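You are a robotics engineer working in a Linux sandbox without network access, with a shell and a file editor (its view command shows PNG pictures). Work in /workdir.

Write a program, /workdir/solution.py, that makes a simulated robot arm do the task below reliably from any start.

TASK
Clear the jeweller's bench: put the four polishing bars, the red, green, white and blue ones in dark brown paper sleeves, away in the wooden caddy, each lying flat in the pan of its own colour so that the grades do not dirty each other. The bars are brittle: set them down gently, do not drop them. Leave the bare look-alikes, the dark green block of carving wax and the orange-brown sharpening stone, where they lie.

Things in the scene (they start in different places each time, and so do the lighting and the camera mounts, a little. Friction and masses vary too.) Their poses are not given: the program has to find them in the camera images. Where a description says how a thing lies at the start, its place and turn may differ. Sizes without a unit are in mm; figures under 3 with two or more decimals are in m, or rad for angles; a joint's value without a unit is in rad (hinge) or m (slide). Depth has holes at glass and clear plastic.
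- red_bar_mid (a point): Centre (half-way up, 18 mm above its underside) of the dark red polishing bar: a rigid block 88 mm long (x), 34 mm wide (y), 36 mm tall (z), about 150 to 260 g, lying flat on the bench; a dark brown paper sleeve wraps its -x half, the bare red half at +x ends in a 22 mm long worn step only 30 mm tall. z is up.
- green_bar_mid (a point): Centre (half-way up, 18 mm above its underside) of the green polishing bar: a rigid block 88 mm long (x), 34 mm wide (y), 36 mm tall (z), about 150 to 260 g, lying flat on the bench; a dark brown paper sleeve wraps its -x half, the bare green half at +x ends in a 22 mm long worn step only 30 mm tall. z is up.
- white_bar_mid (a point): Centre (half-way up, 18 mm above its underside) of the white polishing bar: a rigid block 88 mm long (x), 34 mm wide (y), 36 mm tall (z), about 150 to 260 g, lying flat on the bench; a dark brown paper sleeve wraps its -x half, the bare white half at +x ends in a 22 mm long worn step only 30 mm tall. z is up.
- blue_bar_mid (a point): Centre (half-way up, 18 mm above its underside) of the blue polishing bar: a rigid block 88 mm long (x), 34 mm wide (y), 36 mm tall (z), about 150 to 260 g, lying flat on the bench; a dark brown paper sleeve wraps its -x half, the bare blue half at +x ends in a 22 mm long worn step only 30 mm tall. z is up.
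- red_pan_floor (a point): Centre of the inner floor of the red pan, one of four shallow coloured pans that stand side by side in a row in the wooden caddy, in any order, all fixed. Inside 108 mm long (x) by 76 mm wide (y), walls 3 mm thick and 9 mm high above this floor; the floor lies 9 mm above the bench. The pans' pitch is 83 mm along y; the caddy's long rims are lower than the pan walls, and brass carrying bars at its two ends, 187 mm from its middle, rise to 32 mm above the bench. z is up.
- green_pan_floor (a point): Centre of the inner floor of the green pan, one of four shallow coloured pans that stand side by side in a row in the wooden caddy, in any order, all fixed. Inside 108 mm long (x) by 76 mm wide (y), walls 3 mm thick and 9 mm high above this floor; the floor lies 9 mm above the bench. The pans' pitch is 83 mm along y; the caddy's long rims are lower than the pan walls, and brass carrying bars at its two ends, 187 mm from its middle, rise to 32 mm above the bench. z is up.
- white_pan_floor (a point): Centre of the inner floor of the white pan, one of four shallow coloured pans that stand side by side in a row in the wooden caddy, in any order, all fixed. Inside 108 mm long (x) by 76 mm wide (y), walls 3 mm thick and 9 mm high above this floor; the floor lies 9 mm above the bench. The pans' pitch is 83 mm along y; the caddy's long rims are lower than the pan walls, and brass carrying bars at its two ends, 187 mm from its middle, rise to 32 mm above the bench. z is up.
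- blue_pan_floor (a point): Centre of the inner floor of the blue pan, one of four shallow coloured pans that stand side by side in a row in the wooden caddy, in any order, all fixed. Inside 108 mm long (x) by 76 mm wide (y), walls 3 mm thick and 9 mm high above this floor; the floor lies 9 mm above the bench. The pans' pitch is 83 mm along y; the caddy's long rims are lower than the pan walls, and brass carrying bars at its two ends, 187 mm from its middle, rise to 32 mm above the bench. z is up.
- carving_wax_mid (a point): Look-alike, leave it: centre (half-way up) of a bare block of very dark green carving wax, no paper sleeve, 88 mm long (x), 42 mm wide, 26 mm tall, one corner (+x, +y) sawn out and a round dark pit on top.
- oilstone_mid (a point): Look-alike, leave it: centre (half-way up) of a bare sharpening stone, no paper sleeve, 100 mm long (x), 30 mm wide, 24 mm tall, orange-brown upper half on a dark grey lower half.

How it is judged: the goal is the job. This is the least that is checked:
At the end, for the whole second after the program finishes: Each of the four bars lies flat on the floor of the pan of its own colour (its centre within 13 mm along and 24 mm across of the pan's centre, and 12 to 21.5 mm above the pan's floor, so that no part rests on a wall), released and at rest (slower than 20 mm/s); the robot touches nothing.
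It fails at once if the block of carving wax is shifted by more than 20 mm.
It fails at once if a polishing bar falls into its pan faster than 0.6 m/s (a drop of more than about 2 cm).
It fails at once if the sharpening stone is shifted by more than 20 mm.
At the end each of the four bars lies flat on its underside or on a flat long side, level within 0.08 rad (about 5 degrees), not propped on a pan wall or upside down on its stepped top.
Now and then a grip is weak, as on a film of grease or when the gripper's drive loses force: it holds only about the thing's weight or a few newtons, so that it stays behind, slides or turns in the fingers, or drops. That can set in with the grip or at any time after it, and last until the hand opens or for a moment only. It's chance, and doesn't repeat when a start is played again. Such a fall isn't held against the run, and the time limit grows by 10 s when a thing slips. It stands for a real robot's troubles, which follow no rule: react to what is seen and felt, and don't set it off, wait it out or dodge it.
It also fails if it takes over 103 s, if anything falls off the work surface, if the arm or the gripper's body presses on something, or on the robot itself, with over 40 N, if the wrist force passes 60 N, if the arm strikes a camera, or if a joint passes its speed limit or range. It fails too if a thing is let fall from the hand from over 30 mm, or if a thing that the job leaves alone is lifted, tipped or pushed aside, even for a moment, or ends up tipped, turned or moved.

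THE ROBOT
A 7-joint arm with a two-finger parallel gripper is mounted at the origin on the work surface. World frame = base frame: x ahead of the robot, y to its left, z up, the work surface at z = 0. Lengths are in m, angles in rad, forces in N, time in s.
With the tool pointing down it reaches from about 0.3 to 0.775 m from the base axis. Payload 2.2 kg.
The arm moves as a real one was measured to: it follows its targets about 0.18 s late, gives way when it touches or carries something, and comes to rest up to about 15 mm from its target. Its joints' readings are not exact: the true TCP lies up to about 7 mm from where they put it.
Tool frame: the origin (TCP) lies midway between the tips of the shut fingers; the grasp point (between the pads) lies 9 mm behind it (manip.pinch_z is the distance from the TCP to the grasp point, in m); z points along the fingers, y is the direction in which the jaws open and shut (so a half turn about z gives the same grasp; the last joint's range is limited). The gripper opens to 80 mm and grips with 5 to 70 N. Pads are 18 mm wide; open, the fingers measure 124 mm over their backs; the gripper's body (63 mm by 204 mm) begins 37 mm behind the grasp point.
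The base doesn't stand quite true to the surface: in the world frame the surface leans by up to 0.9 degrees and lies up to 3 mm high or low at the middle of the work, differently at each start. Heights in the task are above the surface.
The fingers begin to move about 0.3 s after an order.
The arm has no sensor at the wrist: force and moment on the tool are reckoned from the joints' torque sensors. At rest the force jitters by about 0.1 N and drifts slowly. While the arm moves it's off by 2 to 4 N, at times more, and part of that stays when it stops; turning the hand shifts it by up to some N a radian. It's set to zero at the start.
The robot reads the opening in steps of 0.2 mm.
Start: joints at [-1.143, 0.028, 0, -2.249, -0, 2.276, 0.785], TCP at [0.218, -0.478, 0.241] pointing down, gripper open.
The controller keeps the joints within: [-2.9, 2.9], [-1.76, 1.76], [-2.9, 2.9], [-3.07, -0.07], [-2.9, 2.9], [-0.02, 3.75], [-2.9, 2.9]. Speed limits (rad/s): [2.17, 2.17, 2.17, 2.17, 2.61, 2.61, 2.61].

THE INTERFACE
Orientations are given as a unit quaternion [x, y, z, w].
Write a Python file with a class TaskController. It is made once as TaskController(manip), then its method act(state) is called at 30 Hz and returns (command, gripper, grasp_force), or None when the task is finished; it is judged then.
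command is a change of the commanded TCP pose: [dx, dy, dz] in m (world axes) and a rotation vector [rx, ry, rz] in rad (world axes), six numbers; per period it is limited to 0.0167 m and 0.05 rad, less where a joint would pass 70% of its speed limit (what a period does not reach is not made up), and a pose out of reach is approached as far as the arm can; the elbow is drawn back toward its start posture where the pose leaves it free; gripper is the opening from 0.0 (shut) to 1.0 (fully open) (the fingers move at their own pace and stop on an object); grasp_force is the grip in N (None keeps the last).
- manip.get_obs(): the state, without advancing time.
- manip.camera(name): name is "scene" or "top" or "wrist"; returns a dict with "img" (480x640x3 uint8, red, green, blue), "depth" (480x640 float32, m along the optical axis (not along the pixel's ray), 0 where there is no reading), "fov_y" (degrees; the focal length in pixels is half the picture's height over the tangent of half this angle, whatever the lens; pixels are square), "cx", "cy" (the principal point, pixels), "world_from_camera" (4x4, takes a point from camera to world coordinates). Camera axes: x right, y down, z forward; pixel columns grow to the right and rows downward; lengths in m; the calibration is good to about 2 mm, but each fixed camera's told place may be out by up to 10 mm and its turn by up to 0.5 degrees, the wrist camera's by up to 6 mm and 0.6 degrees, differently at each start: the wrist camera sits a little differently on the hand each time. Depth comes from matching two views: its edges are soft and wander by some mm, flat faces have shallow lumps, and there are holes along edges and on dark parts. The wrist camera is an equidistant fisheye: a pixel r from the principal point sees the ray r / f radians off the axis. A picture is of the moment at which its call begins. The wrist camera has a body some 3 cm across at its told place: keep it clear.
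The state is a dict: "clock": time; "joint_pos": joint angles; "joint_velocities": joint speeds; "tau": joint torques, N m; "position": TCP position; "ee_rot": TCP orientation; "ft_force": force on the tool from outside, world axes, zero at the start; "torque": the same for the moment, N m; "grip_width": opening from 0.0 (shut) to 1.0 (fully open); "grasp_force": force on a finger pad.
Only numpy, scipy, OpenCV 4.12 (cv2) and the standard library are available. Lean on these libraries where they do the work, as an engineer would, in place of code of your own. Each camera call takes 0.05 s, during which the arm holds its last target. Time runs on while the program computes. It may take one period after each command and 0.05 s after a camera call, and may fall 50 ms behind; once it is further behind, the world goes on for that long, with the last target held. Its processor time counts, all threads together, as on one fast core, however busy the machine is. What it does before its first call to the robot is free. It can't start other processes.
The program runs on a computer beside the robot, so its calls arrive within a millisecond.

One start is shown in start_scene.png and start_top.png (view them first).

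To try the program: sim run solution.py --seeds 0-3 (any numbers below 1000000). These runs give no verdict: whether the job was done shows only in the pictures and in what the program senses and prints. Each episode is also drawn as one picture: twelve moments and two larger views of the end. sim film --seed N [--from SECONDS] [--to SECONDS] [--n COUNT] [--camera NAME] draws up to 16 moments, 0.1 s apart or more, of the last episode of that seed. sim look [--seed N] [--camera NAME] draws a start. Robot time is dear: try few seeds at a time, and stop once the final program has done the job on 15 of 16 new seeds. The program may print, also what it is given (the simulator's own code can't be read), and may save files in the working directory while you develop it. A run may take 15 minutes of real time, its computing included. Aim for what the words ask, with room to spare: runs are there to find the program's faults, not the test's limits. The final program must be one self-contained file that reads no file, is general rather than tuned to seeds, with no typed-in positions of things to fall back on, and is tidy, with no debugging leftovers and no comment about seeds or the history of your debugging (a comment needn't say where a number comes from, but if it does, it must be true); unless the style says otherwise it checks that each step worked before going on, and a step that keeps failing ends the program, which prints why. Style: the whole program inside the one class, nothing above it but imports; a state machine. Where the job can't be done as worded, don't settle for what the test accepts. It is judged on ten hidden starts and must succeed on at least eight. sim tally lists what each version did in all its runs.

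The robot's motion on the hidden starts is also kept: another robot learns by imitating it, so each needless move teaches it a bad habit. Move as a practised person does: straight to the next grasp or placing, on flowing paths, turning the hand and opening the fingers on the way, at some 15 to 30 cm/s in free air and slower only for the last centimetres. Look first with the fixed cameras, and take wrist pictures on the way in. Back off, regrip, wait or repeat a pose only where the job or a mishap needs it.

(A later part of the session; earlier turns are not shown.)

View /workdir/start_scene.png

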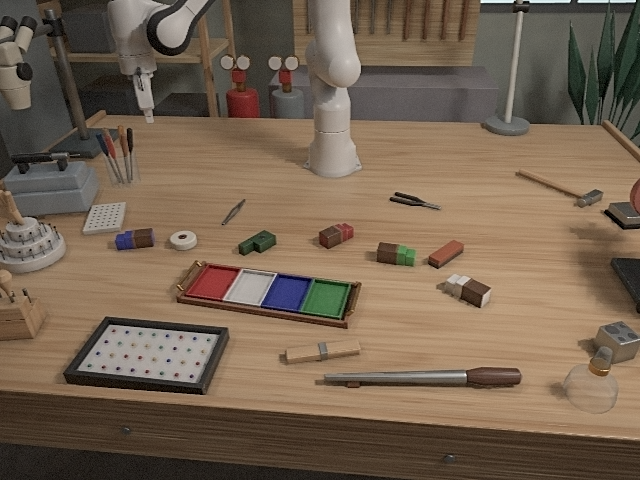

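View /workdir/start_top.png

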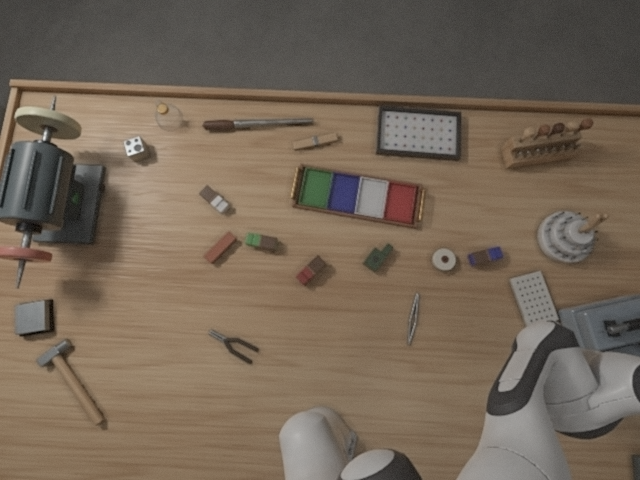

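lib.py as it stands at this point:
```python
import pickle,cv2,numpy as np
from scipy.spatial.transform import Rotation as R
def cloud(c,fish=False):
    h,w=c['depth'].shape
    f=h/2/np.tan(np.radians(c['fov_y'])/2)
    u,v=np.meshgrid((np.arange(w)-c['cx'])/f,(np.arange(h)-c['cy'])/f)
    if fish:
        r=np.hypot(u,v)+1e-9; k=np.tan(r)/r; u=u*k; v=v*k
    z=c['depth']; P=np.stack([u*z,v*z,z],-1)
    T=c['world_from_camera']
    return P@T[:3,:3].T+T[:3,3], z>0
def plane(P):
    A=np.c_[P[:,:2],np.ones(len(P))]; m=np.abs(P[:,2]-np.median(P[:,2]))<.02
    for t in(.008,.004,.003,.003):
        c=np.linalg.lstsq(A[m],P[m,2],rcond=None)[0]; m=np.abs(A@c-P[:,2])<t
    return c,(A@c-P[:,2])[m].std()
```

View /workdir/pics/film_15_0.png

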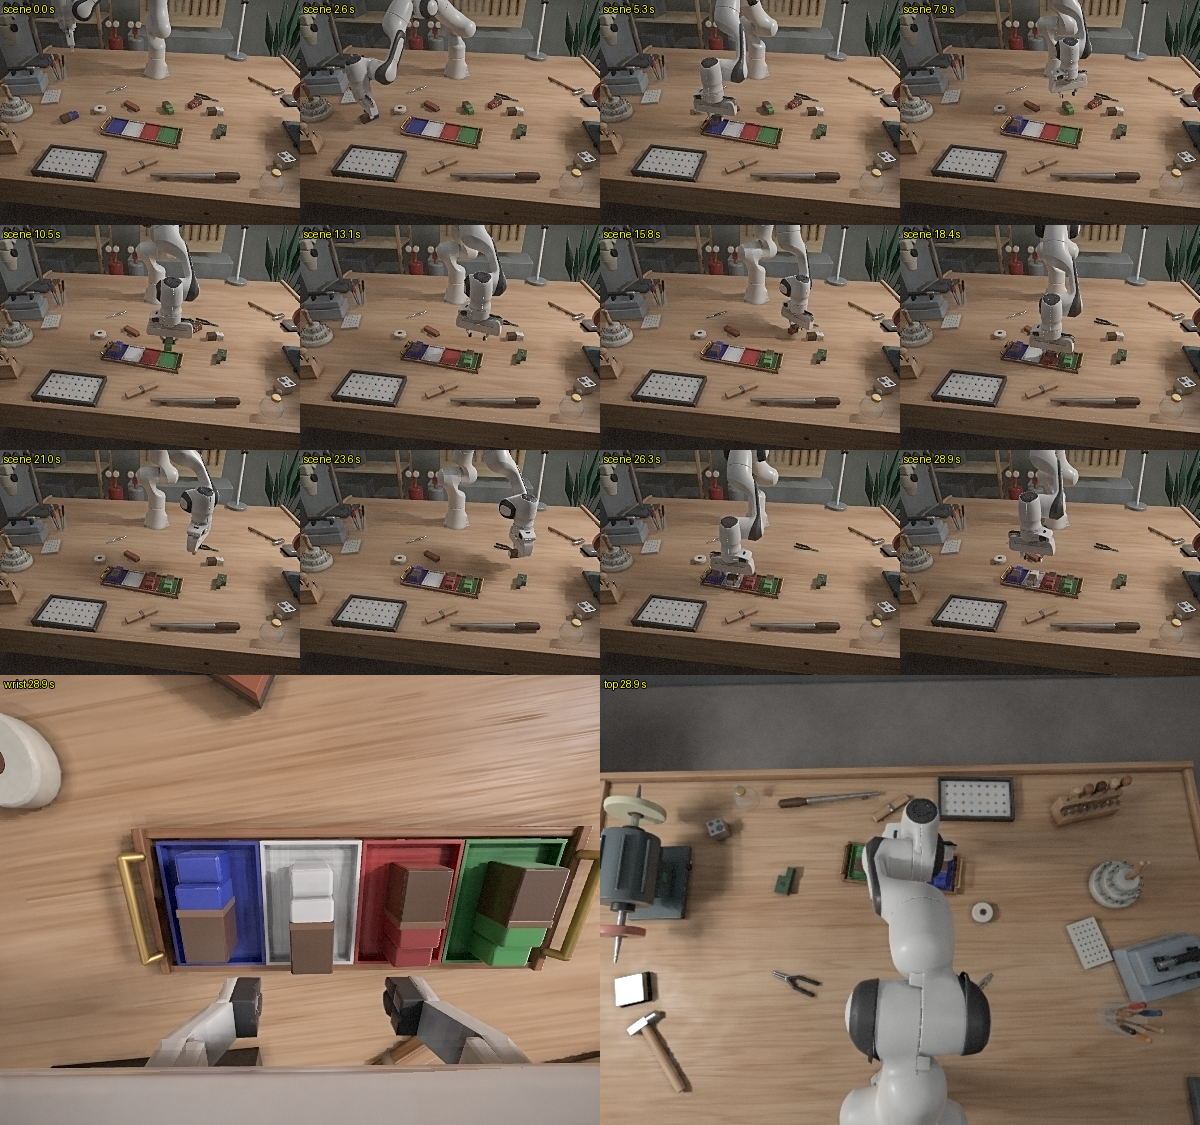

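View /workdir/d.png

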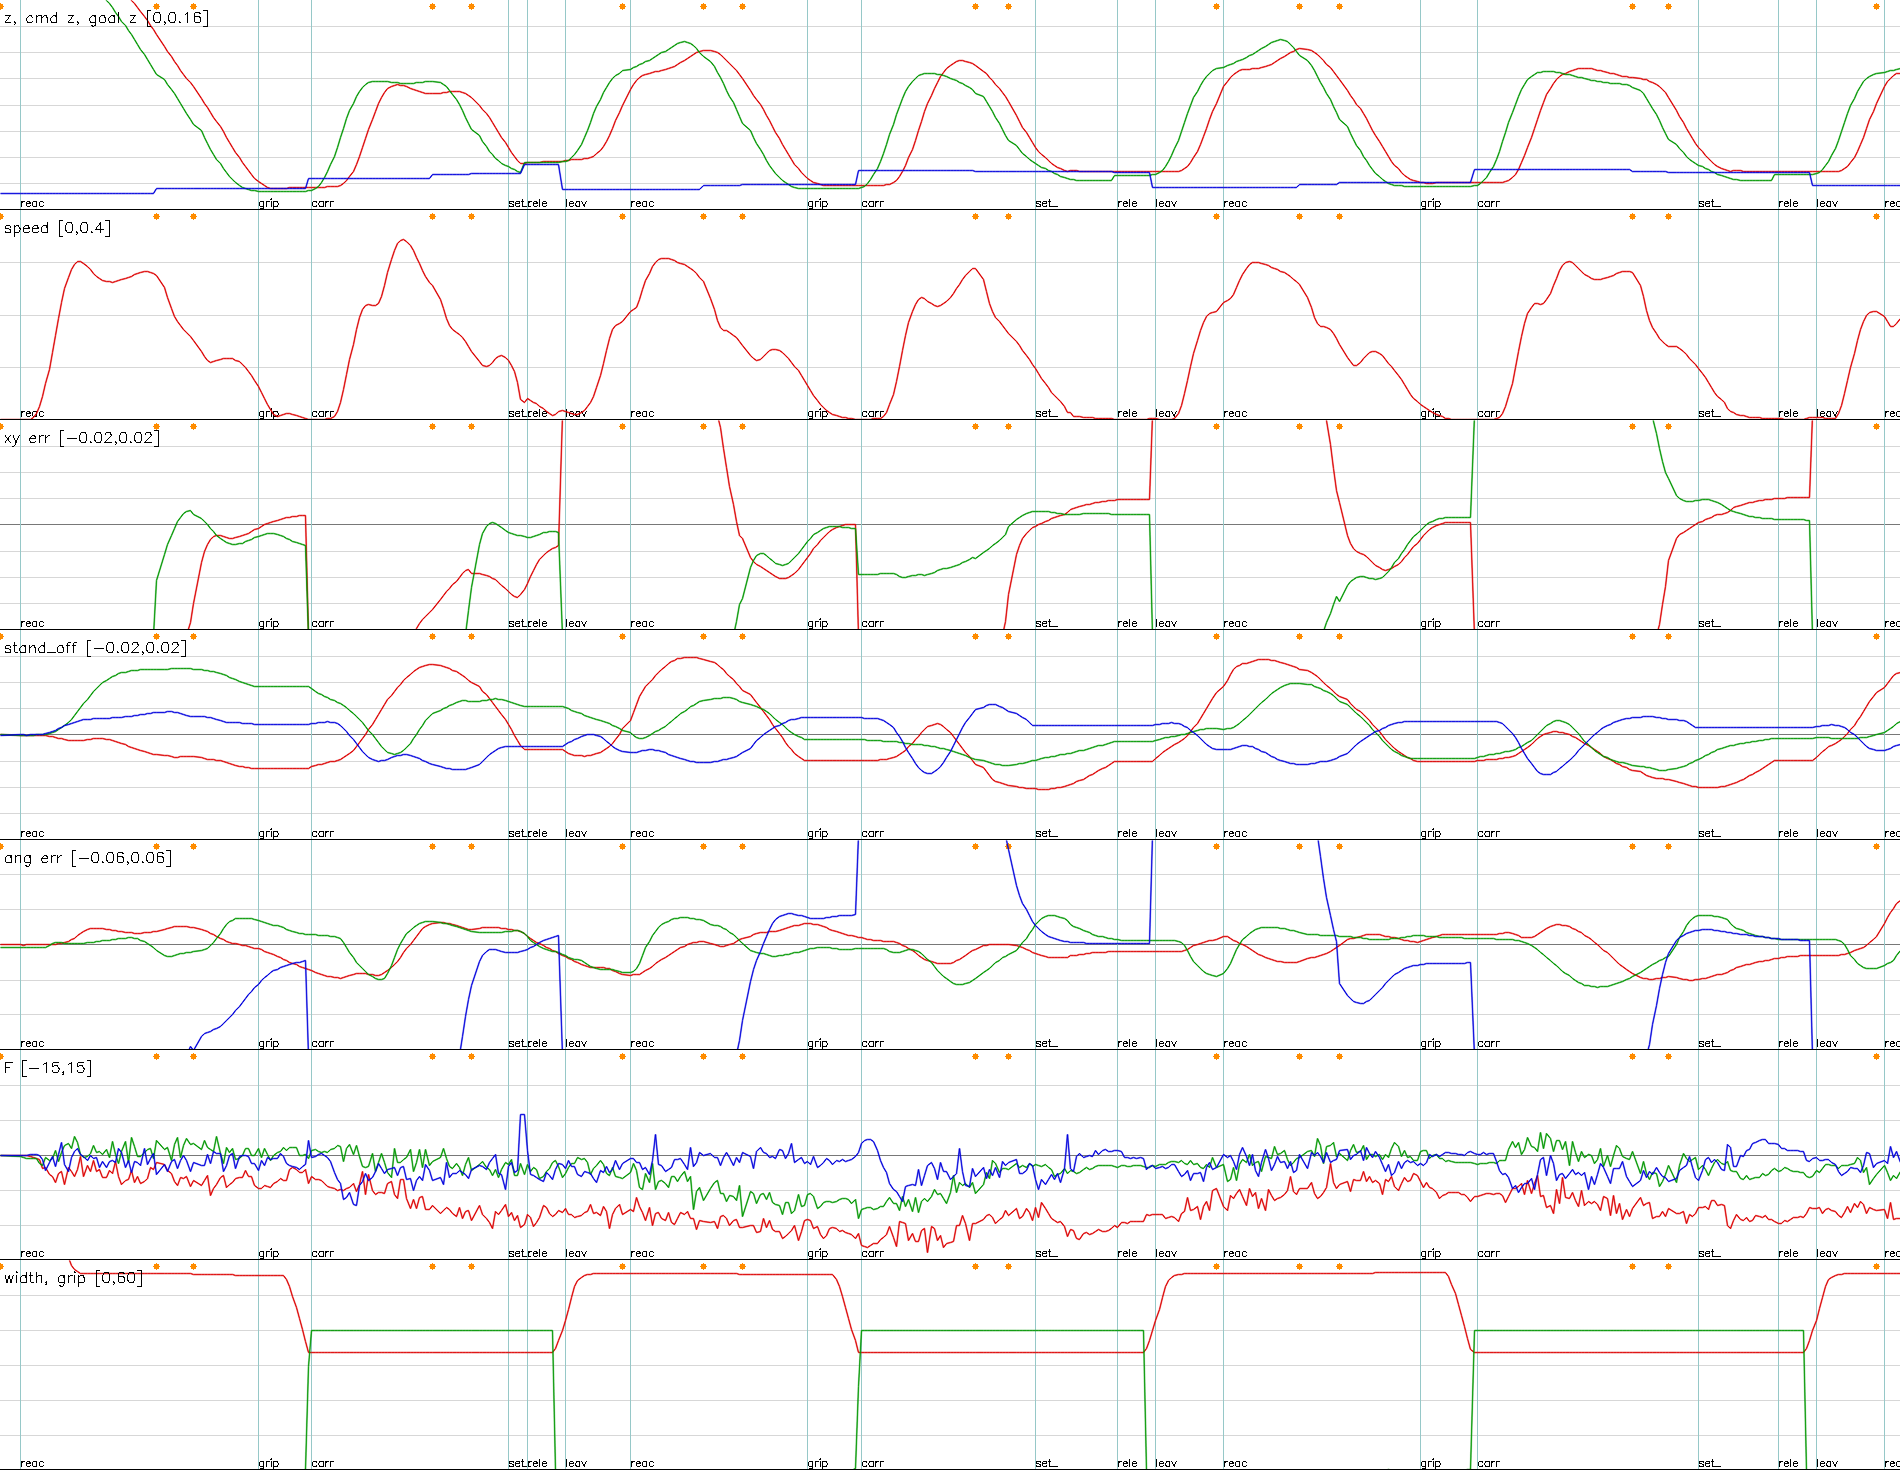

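```bash
cd /workdir; cat > kin.py <<'E'
from lib import *
DH=[(0,.333,0),(0,0,-1),(0,.316,1),(.0825,0,1),(-.0825,.384,-1),(0,0,1),(.088,0,1)]
def fk(q):
    T=np.eye(4); Z=[];O=[]
    for (a,d,s),t in zip(DH,q):
        ca=1-abs(s); c,n=np.cos(t),np.sin(t)
        T=T@np.array([[c,-n,0,a],[n*ca,c*ca,-s,-s*d],[n*s,c*s,ca,ca*d],[0,0,0,1]]); Z.append(T[:3,2]);O.append(T[:3,3])
    p=T[:3,3]+T[:3,2]*(.107+.1122); Z=np.array(Z);O=np.array(O)
    return p,T[:3,:3]@R.from_euler('z',-np.pi/4).as_matrix(),np.r_[np.cross(Z,p-O).T,Z.T]
def load(seed):
    L=pickle.load(open(f'data/run{seed}.pkl','rb'))['log']
    t=np.array([l['t'] for l in L]); q=np.array([l['obs']['joint_pos'] for l in L]); qc=[]; x=q[0].copy(); q0=q[0]
    for l in L:
        Rg=R.from_euler('xyz',l['cmd'][3:]+[np.pi,0,0])
        for _ in range(3):
            p,Rm,J=fk(x); e=np.r_[l['cmd'][:3]-p,(Rg*R.from_matrix(Rm).inv()).as_rotvec()]
            Jp=np.linalg.pinv(J); x=x+Jp@e+(np.eye(7)-Jp@J)@(l['obs']['joint_pos']-x)*0+0
        # null space: follow the measured elbow slowly
        p,Rm,J=fk(x); Jp=np.linalg.pinv(J); x=x+(np.eye(7)-Jp@J)@(NS*(q0-x)); qc.append(x.copy())
    return L,t,q,np.array(qc)
NS=0.0
E
python3 - <<'E'
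from kin import *
import kin
np.set_printoptions(precision=4,suppress=True,linewidth=200)
L,t,q,qc=load(0)
for i in range(0,len(L),60):
    p,Rm,J=fk(q[i]); print(round(t[i],1),p-L[i]['obs']['position'],q[i],qc[i]-q[i])
E
```

```text
0.0 [-0. -0.  0.] [-1.1431  0.0265  0.0001 -2.248   0.      2.2761  0.7854] [ 0.0002  0.0003  0.0002  0.     -0.      0.0002  0.0002]
2.3 [-0. -0.  0.] [-0.71    0.7761  0.122  -1.5905 -0.1133  2.3567  1.0103] [-0.0361  0.0899  0.0419  0.0749 -0.0788  0.0092 -0.0016]
4.3 [-0. -0.  0.] [-0.5681  0.6623  0.1119 -1.7136 -0.1007  2.3639  0.9002] [-0.1016 -0.0713  0.1828 -0.1522 -0.1435  0.0593  0.0086]
6.4 [-0. -0.  0.] [-0.3165  0.6605  0.1038 -1.8571 -0.1308  2.526   0.7932] [-0.2358 -0.081   0.2641 -0.0597 -0.1829 -0.0791  0.0817]
8.5 [ 0. -0.  0.] [ 0.0592  0.3733  0.1342 -2.5473 -0.1622  2.9129  0.6177] [-0.3166  0.0787  0.2454  0.0661 -0.4522 -0.0493  0.3469]
10.6 [ 0. -0. -0.] [ 0.1642  0.6078  0.0103 -1.8328 -0.0112  2.4467  1.0473] [-0.3107  0.1741  0.3554  0.1589 -0.3578 -0.062   0.2859]
12.6 [-0. -0. -0.] [ 0.1723  0.7468 -0.0005 -1.6969 -0.0046  2.4569  1.1096] [-0.3528 -0.1104  0.3941 -0.1264 -0.3288 -0.0566  0.269 ]
14.8 [ 0. -0.  0.] [ 0.5589  0.354   0.0245 -2.5581 -0.0154  2.9137  2.1615] [-0.3456  0.0735  0.2654  0.0666 -0.4885 -0.0288  0.3669]
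16.8 [ 0. -0. -0.] [ 0.3308  0.2499 -0.0333 -2.3788 -0.0163  2.6466  1.597 ] [-0.5594  0.167   0.4649  0.1915 -0.289  -0.0952 -0.036 ]
18.9 [ 0. -0.  0.] [ 0.051   0.7289 -0.0017 -1.7929 -0.008   2.5178  0.9849] [-0.3566  0.0496  0.3697  0.0056 -0.3849 -0.0209  0.2105]
20.9 [ 0. -0. -0.] [ 0.1523  0.3572  0.2583 -2.1585 -0.12    2.4868  0.2001] [-0.5234  0.0872  0.5905 -0.0426 -0.3952 -0.0484  0.0662]
23.0 [ 0. -0. -0.] [ 0.4903  0.5813  0.1618 -2.1284 -0.2336  2.6932 -0.1742] [-0.5499  0.164   0.5347  0.0591 -0.6042 -0.1763  0.3693]
25.1 [-0. -0. -0.] [-0.139   0.4878  0.1233 -1.9991 -0.1091  2.4801 -2.0534] [-0.7316  0.388   0.7899  0.1905 -0.7424 -0.2644  0.2433]
27.2 [-0. -0.  0.] [-0.1563  0.5731  0.0763 -1.8263 -0.0646  2.4101 -2.2551] [-0.7954  0.2169  0.9072 -0.0202 -0.7279 -0.2295  0.4149]
```

```bash
cd /workdir; cat > fitf.py <<'E'
from kin import *
import sys
from scipy.optimize import minimize
np.set_printoptions(precision=4,suppress=True,linewidth=200)
D=[]
for seed in sys.argv[1:]:
    L=pickle.load(open(f'data/run{seed}.pkl','rb'))['log']
    t=np.array([l['t'] for l in L]); cmd=np.array([l['cmd'] for l in L]); pose=np.array([l['pose'] for l in L])
    J=np.array([fk(l['obs']['joint_pos'])[2] for l in L]); Jp=np.linalg.pinv(J)
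    ts=np.r_[t[1:],t[-1]+1/30]; tt=np.c_[ts-1/30+1e-5,ts].ravel(); cc=np.stack([np.r_[cmd[:1],cmd[:-1]],cmd],1).reshape(-1,6)
    at=lambda d,tt=tt,cc=cc,t=t:np.stack([np.interp(t-d,tt,c) for c in cc.T],1)
    def ex(w,at=at): return sum(a*at(d) for d,a in zip([.11,.15,.19,.23,.28],w))
    E=ex([.12,.26,.28,.21,.13])
    def tw(d,E=E):
        y=E[:,5]; return np.c_[d[:,:3],d[:,3]*np.cos(y)-d[:,4]*np.sin(y),d[:,3]*np.sin(y)+d[:,4]*np.cos(y),d[:,5]]
    dE=np.diff(E,axis=0,prepend=E[:1]); dq=np.einsum('nij,nj->ni',Jp,tw(dE))
    dqm=np.diff([l['obs']['joint_pos'] for l in L],axis=0,prepend=[L[0]['obs']['joint_pos']])
    free=np.array([l['state'] in('reach','carry','leave') for l in L]); held=np.array([l['state'] in('carry','set_down') and l['pose'][2]>.025 for l in L])
    D.append(dict(t=t,J=J,e=tw(pose-E),dq=dq,dqm=dqm,free=free,held=held))
def feats(d,w,key='dq'):
    s=np.zeros(7); S=[]
    for x in d[key]: s=s+(np.sign(x)-s)*(1-np.exp(-abs(x)/w)); S.append(s)
    S=np.array(S); v=d[key]/np.maximum(np.diff(d['t'],prepend=-1),1e-3)[:,None]; a=np.gradient(v,d['t'],axis=0)
    J=d['J']; return [J*S[:,None],J*v[:,None],J*a[:,None],J*(J[:,2]*d['held'][:,None])[:,None]]
W=np.array([1,1,1,.2,.2,.2])
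for key in('dq','dqm'):
 for w in(.002,.005,.01,.02):
  for nf in(1,2,4):
    A=np.concatenate([np.concatenate(feats(d,w,key)[:nf],2)[d['free']] for d in D]); b=np.concatenate([d['e'][d['free']] for d in D])
    c=np.linalg.lstsq((A*W[:,None]).reshape(-1,A.shape[2]),(b*W).ravel(),rcond=None)[0]
    print(key,w,nf,b.std(0)[:3]*1000,(b-A@c).std(0)*1000)
    if w==.005: print(c.reshape(-1,7))
E
python3 fitf.py 0 1
```

```text
dq 0.002 1 [7.8412 5.1598 4.7176] [ 6.5147  4.1276  4.5689 10.6525 10.2718 13.9724]
dq 0.002 2 [7.8412 5.1598 4.7176] [ 4.8573  3.1598  3.5513 10.2506  8.7223 13.4991]
dq 0.002 4 [7.8412 5.1598 4.7176] [ 4.1101  2.6339  3.5878  8.9548  9.3298 12.5629]
dq 0.005 1 [7.8412 5.1598 4.7176] [ 6.1363  3.9204  4.4972 10.4547  9.8136 12.831 ]
[[ 0.0046 -0.0111  0.0024 -0.0132 -0.0131 -0.0068 -0.0129]]
dq 0.005 2 [7.8412 5.1598 4.7176] [ 4.6306  3.0315  3.5908 10.2632  8.1824 12.724 ]
[[ 0.0014 -0.0026 -0.0003 -0.0058 -0.0103 -0.0089 -0.011 ]
 [ 0.0201 -0.0526  0.021  -0.0517 -0.0306 -0.0589 -0.0027]]
dq 0.005 4 [7.8412 5.1598 4.7176] [ 3.9296  2.5578  3.5877  9.052   8.9112 12.0138]
[[ 0.0012 -0.0026 -0.0007 -0.0056 -0.0067 -0.0083 -0.01  ]
 [ 0.0194 -0.0548  0.0244 -0.055  -0.0412 -0.0678 -0.0091]
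 [-0.0026  0.0041 -0.0018  0.0051  0.0089  0.0123  0.0036]
 [ 0.     -0.018   0.0135  0.0374 14.0874 -0.1148  0.    ]]
dq 0.01 1 [7.8412 5.1598 4.7176] [ 5.6054  3.7024  4.3072 10.2783  9.5008 11.6131]
dq 0.01 2 [7.8412 5.1598 4.7176] [ 4.2391  2.8738  3.6242 10.2575  7.8138 11.5184]
dq 0.01 4 [7.8412 5.1598 4.7176] [ 3.6654  2.4848  3.5504  9.1042  8.5404 11.038 ]
dq 0.02 1 [7.8412 5.1598 4.7176] [ 4.8699  3.4553  3.9541 10.2903  9.3967 10.1029]
dq 0.02 2 [7.8412 5.1598 4.7176] [ 3.6802  2.7032  3.542  10.3094  8.0287  9.7103]
dq 0.02 4 [7.8412 5.1598 4.7176] [3.2673 2.4001 3.441  9.133  8.436  9.4493]
dqm 0.002 1 [7.8412 5.1598 4.7176] [6.1284 3.9635 4.0687 9.2642 8.7737 8.9461]
dqm 0.002 2 [7.8412 5.1598 4.7176] [3.6545 2.9555 3.7775 9.9502 8.8971 9.0336]
dqm 0.002 4 [7.8412 5.1598 4.7176] [3.5996 2.4939 3.7762 8.5503 9.0353 7.9964]
dqm 0.005 1 [7.8412 5.1598 4.7176] [6.3093 3.9493 3.8191 9.4532 8.867  9.1567]
[[ 0.0033 -0.0075  0.0031 -0.0101 -0.0097 -0.0092 -0.0177]]
dqm 0.005 2 [7.8412 5.1598 4.7176] [ 3.7206  3.0082  3.7142 10.1184  9.2126  9.2225]
[[-0.0005 -0.0054  0.0004 -0.0064 -0.0087 -0.0034 -0.0171]
 [ 0.0264 -0.0433  0.0099 -0.0541 -0.0295 -0.1134 -0.    ]]
dqm 0.005 4 [7.8412 5.1598 4.7176] [3.7079 2.5388 3.721  8.6156 9.2589 8.2947]
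[[-0.0007 -0.0054 -0.0001 -0.0065 -0.0072 -0.0037 -0.0167]
 [ 0.0259 -0.0449  0.0179 -0.0563 -0.0228 -0.1182 -0.0054]
 [-0.0036  0.0006 -0.0031  0.0012  0.0034 -0.0002  0.0031]
 [-0.     -0.017   0.0238  0.0384 14.8667 -0.1404 -0.    ]]
dqm 0.01 1 [7.8412 5.1598 4.7176] [6.4875 3.9205 3.6645 9.5531 8.9465 9.3665]
dqm 0.01 2 [7.8412 5.1598 4.7176] [ 3.7685  3.0282  3.6948 10.1639  9.464   9.4025]
dqm 0.01 4 [7.8412 5.1598 4.7176] [3.8029 2.5783 3.6987 8.6408 9.3843 8.5883]
dqm 0.02 1 [7.8412 5.1598 4.7176] [6.7007 3.8907 3.5958 9.5057 9.0227 9.6089]
dqm 0.02 2 [7.8412 5.1598 4.7176] [ 3.8787  2.9988  3.7156 10.0249  9.6577  9.6097]
dqm 0.02 4 [7.8412 5.1598 4.7176] [3.9445 2.6051 3.6783 8.5782 9.4607 8.9689]
```

```bash
cd /workdir; cat > jfit.py <<'E'
from kin import *
import sys
from scipy.optimize import least_squares
np.set_printoptions(precision=4,suppress=True,linewidth=200)
def load(seed):
    L=pickle.load(open(f'data/run{seed}.pkl','rb'))['log']
    t=np.array([l['t'] for l in L]); q=np.array([l['obs']['joint_pos'] for l in L]); qc=[]; x=q[0].copy()
    for l in L:
        Rg=R.from_euler('xyz',l['cmd'][3:]+[np.pi,0,0]); x[2]=np.interp(l['t']+.22,t,q[:,2]); k=[0,1,3,4,5,6]
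        for _ in range(3):
            p,Rm,J=fk(x); x[k]+=np.linalg.solve(J[:,k],np.r_[l['cmd'][:3]-p,(Rg*R.from_matrix(Rm).inv()).as_rotvec()])
        qc.append(x.copy())
    qc=np.array(qc); ts=np.r_[t[1:],t[-1]+1/30]; tt=np.c_[ts-1/30+1e-5,ts].ravel(); cc=np.stack([np.r_[qc[:1],qc[:-1]],qc],1).reshape(-1,7)
    T=np.arange(0,t[-1],1/60); I=lambda t,y:np.stack([np.interp(T,t,c) for c in y.T],1)
    return T,I(tt,cc),I(t,q),I(t,np.array([[l['state'] in('carry','set_down') and l['pose'][2]>.025] for l in L])*1.)[:,0]
if __name__=='__main__':
  D=[load(s) for s in sys.argv[1:]]
  o=[]
  for j in(0,1,3,4,5,6):
    def sim(p,d):
        T,qc,q,h=d; dl,w,z,F,ws,g=p; u=np.interp(T-dl,T,qc[:,j]); x=q[0,j]; v=s=0; X=[]
        for a,hh in zip(u,h):
            X.append(x)
            for _ in range(3):
                v+=(w*w*(a-x-F*s+g*hh)-2*z*w*v)/180; x+=v/180; s+=(np.sign(v)-s)*(1-np.exp(-abs(v)/180/abs(ws)))
        return np.array(X)
    r=least_squares(lambda p:np.concatenate([sim(p,d)-d[2][:,j] for d in D]),[.08,12,.7,.005,.002,0],x_scale=[.01,1,.1,.001,.001,.001],diff_step=1e-3,max_nfev=25)
    print(j+1,r.x,'lag',r.x[0]+2*r.x[2]/r.x[1],'rms',r.fun.std()*1000)
    T,qc,q,h=D[0]; im=np.full((250,1900,3),255,'u1'); cv2.line(im,(0,125),(1900,125),(150,)*3); im[-1]=0
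    u=np.interp(T-.2,T,qc[:,j])
    for y,c in((q[:,j]-u,(0,0,220)),(sim(r.x,D[0])-u,(0,150,0)),(np.gradient(u,T)*.04,(220,0,0))): cv2.polylines(im,[np.c_[T*95,125-y*2500].astype('i4')],False,c,1,cv2.LINE_AA)
    o.append(im)
  cv2.imwrite('d.png',np.vstack(o))
E
python3 jfit.py 0 1
```

View /workdir/d.png

```text
1 [0.037  9.3424 0.5521 0.0005 0.0019 0.0021] lag 0.15515505403191573 rms 3.91069615407262
2 [ 0.1413 52.5741  2.2498  0.0189  0.0108  0.0063] lag 0.2268780836284143 rms 7.643718403514178
4 [ 0.0822 14.6892  1.141   0.0243  0.0002  0.0067] lag 0.23754376905587593 rms 8.36172653860726
5 [-0.075  36.0618  4.1722  0.0255  0.0024 -0.0101] lag 0.15643181282765428 rms 12.977703145478136
6 [ 0.1423 14.5587  0.3597  0.0124  0.0045  0.003 ] lag 0.19168769387916973 rms 9.743798527015866
7 [-0.0283  7.0795  0.7285  0.0329  0.0105  0.0153] lag 0.1774574489085733 rms 12.504773015469961
/workdir/jfit.py:25: RuntimeWarning: overflow encountered in scalar multiply
  v+=(w*w*(a-x-F*s+g*hh)-2*z*w*v)/180; x+=v/180; s+=(np.sign(v)-s)*(1-np.exp(-abs(v)/180/abs(ws)))
/workdir/jfit.py:25: RuntimeWarning: invalid value encountered in scalar add
  v+=(w*w*(a-x-F*s+g*hh)-2*z*w*v)/180; x+=v/180; s+=(np.sign(v)-s)*(1-np.exp(-abs(v)/180/abs(ws)))
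```

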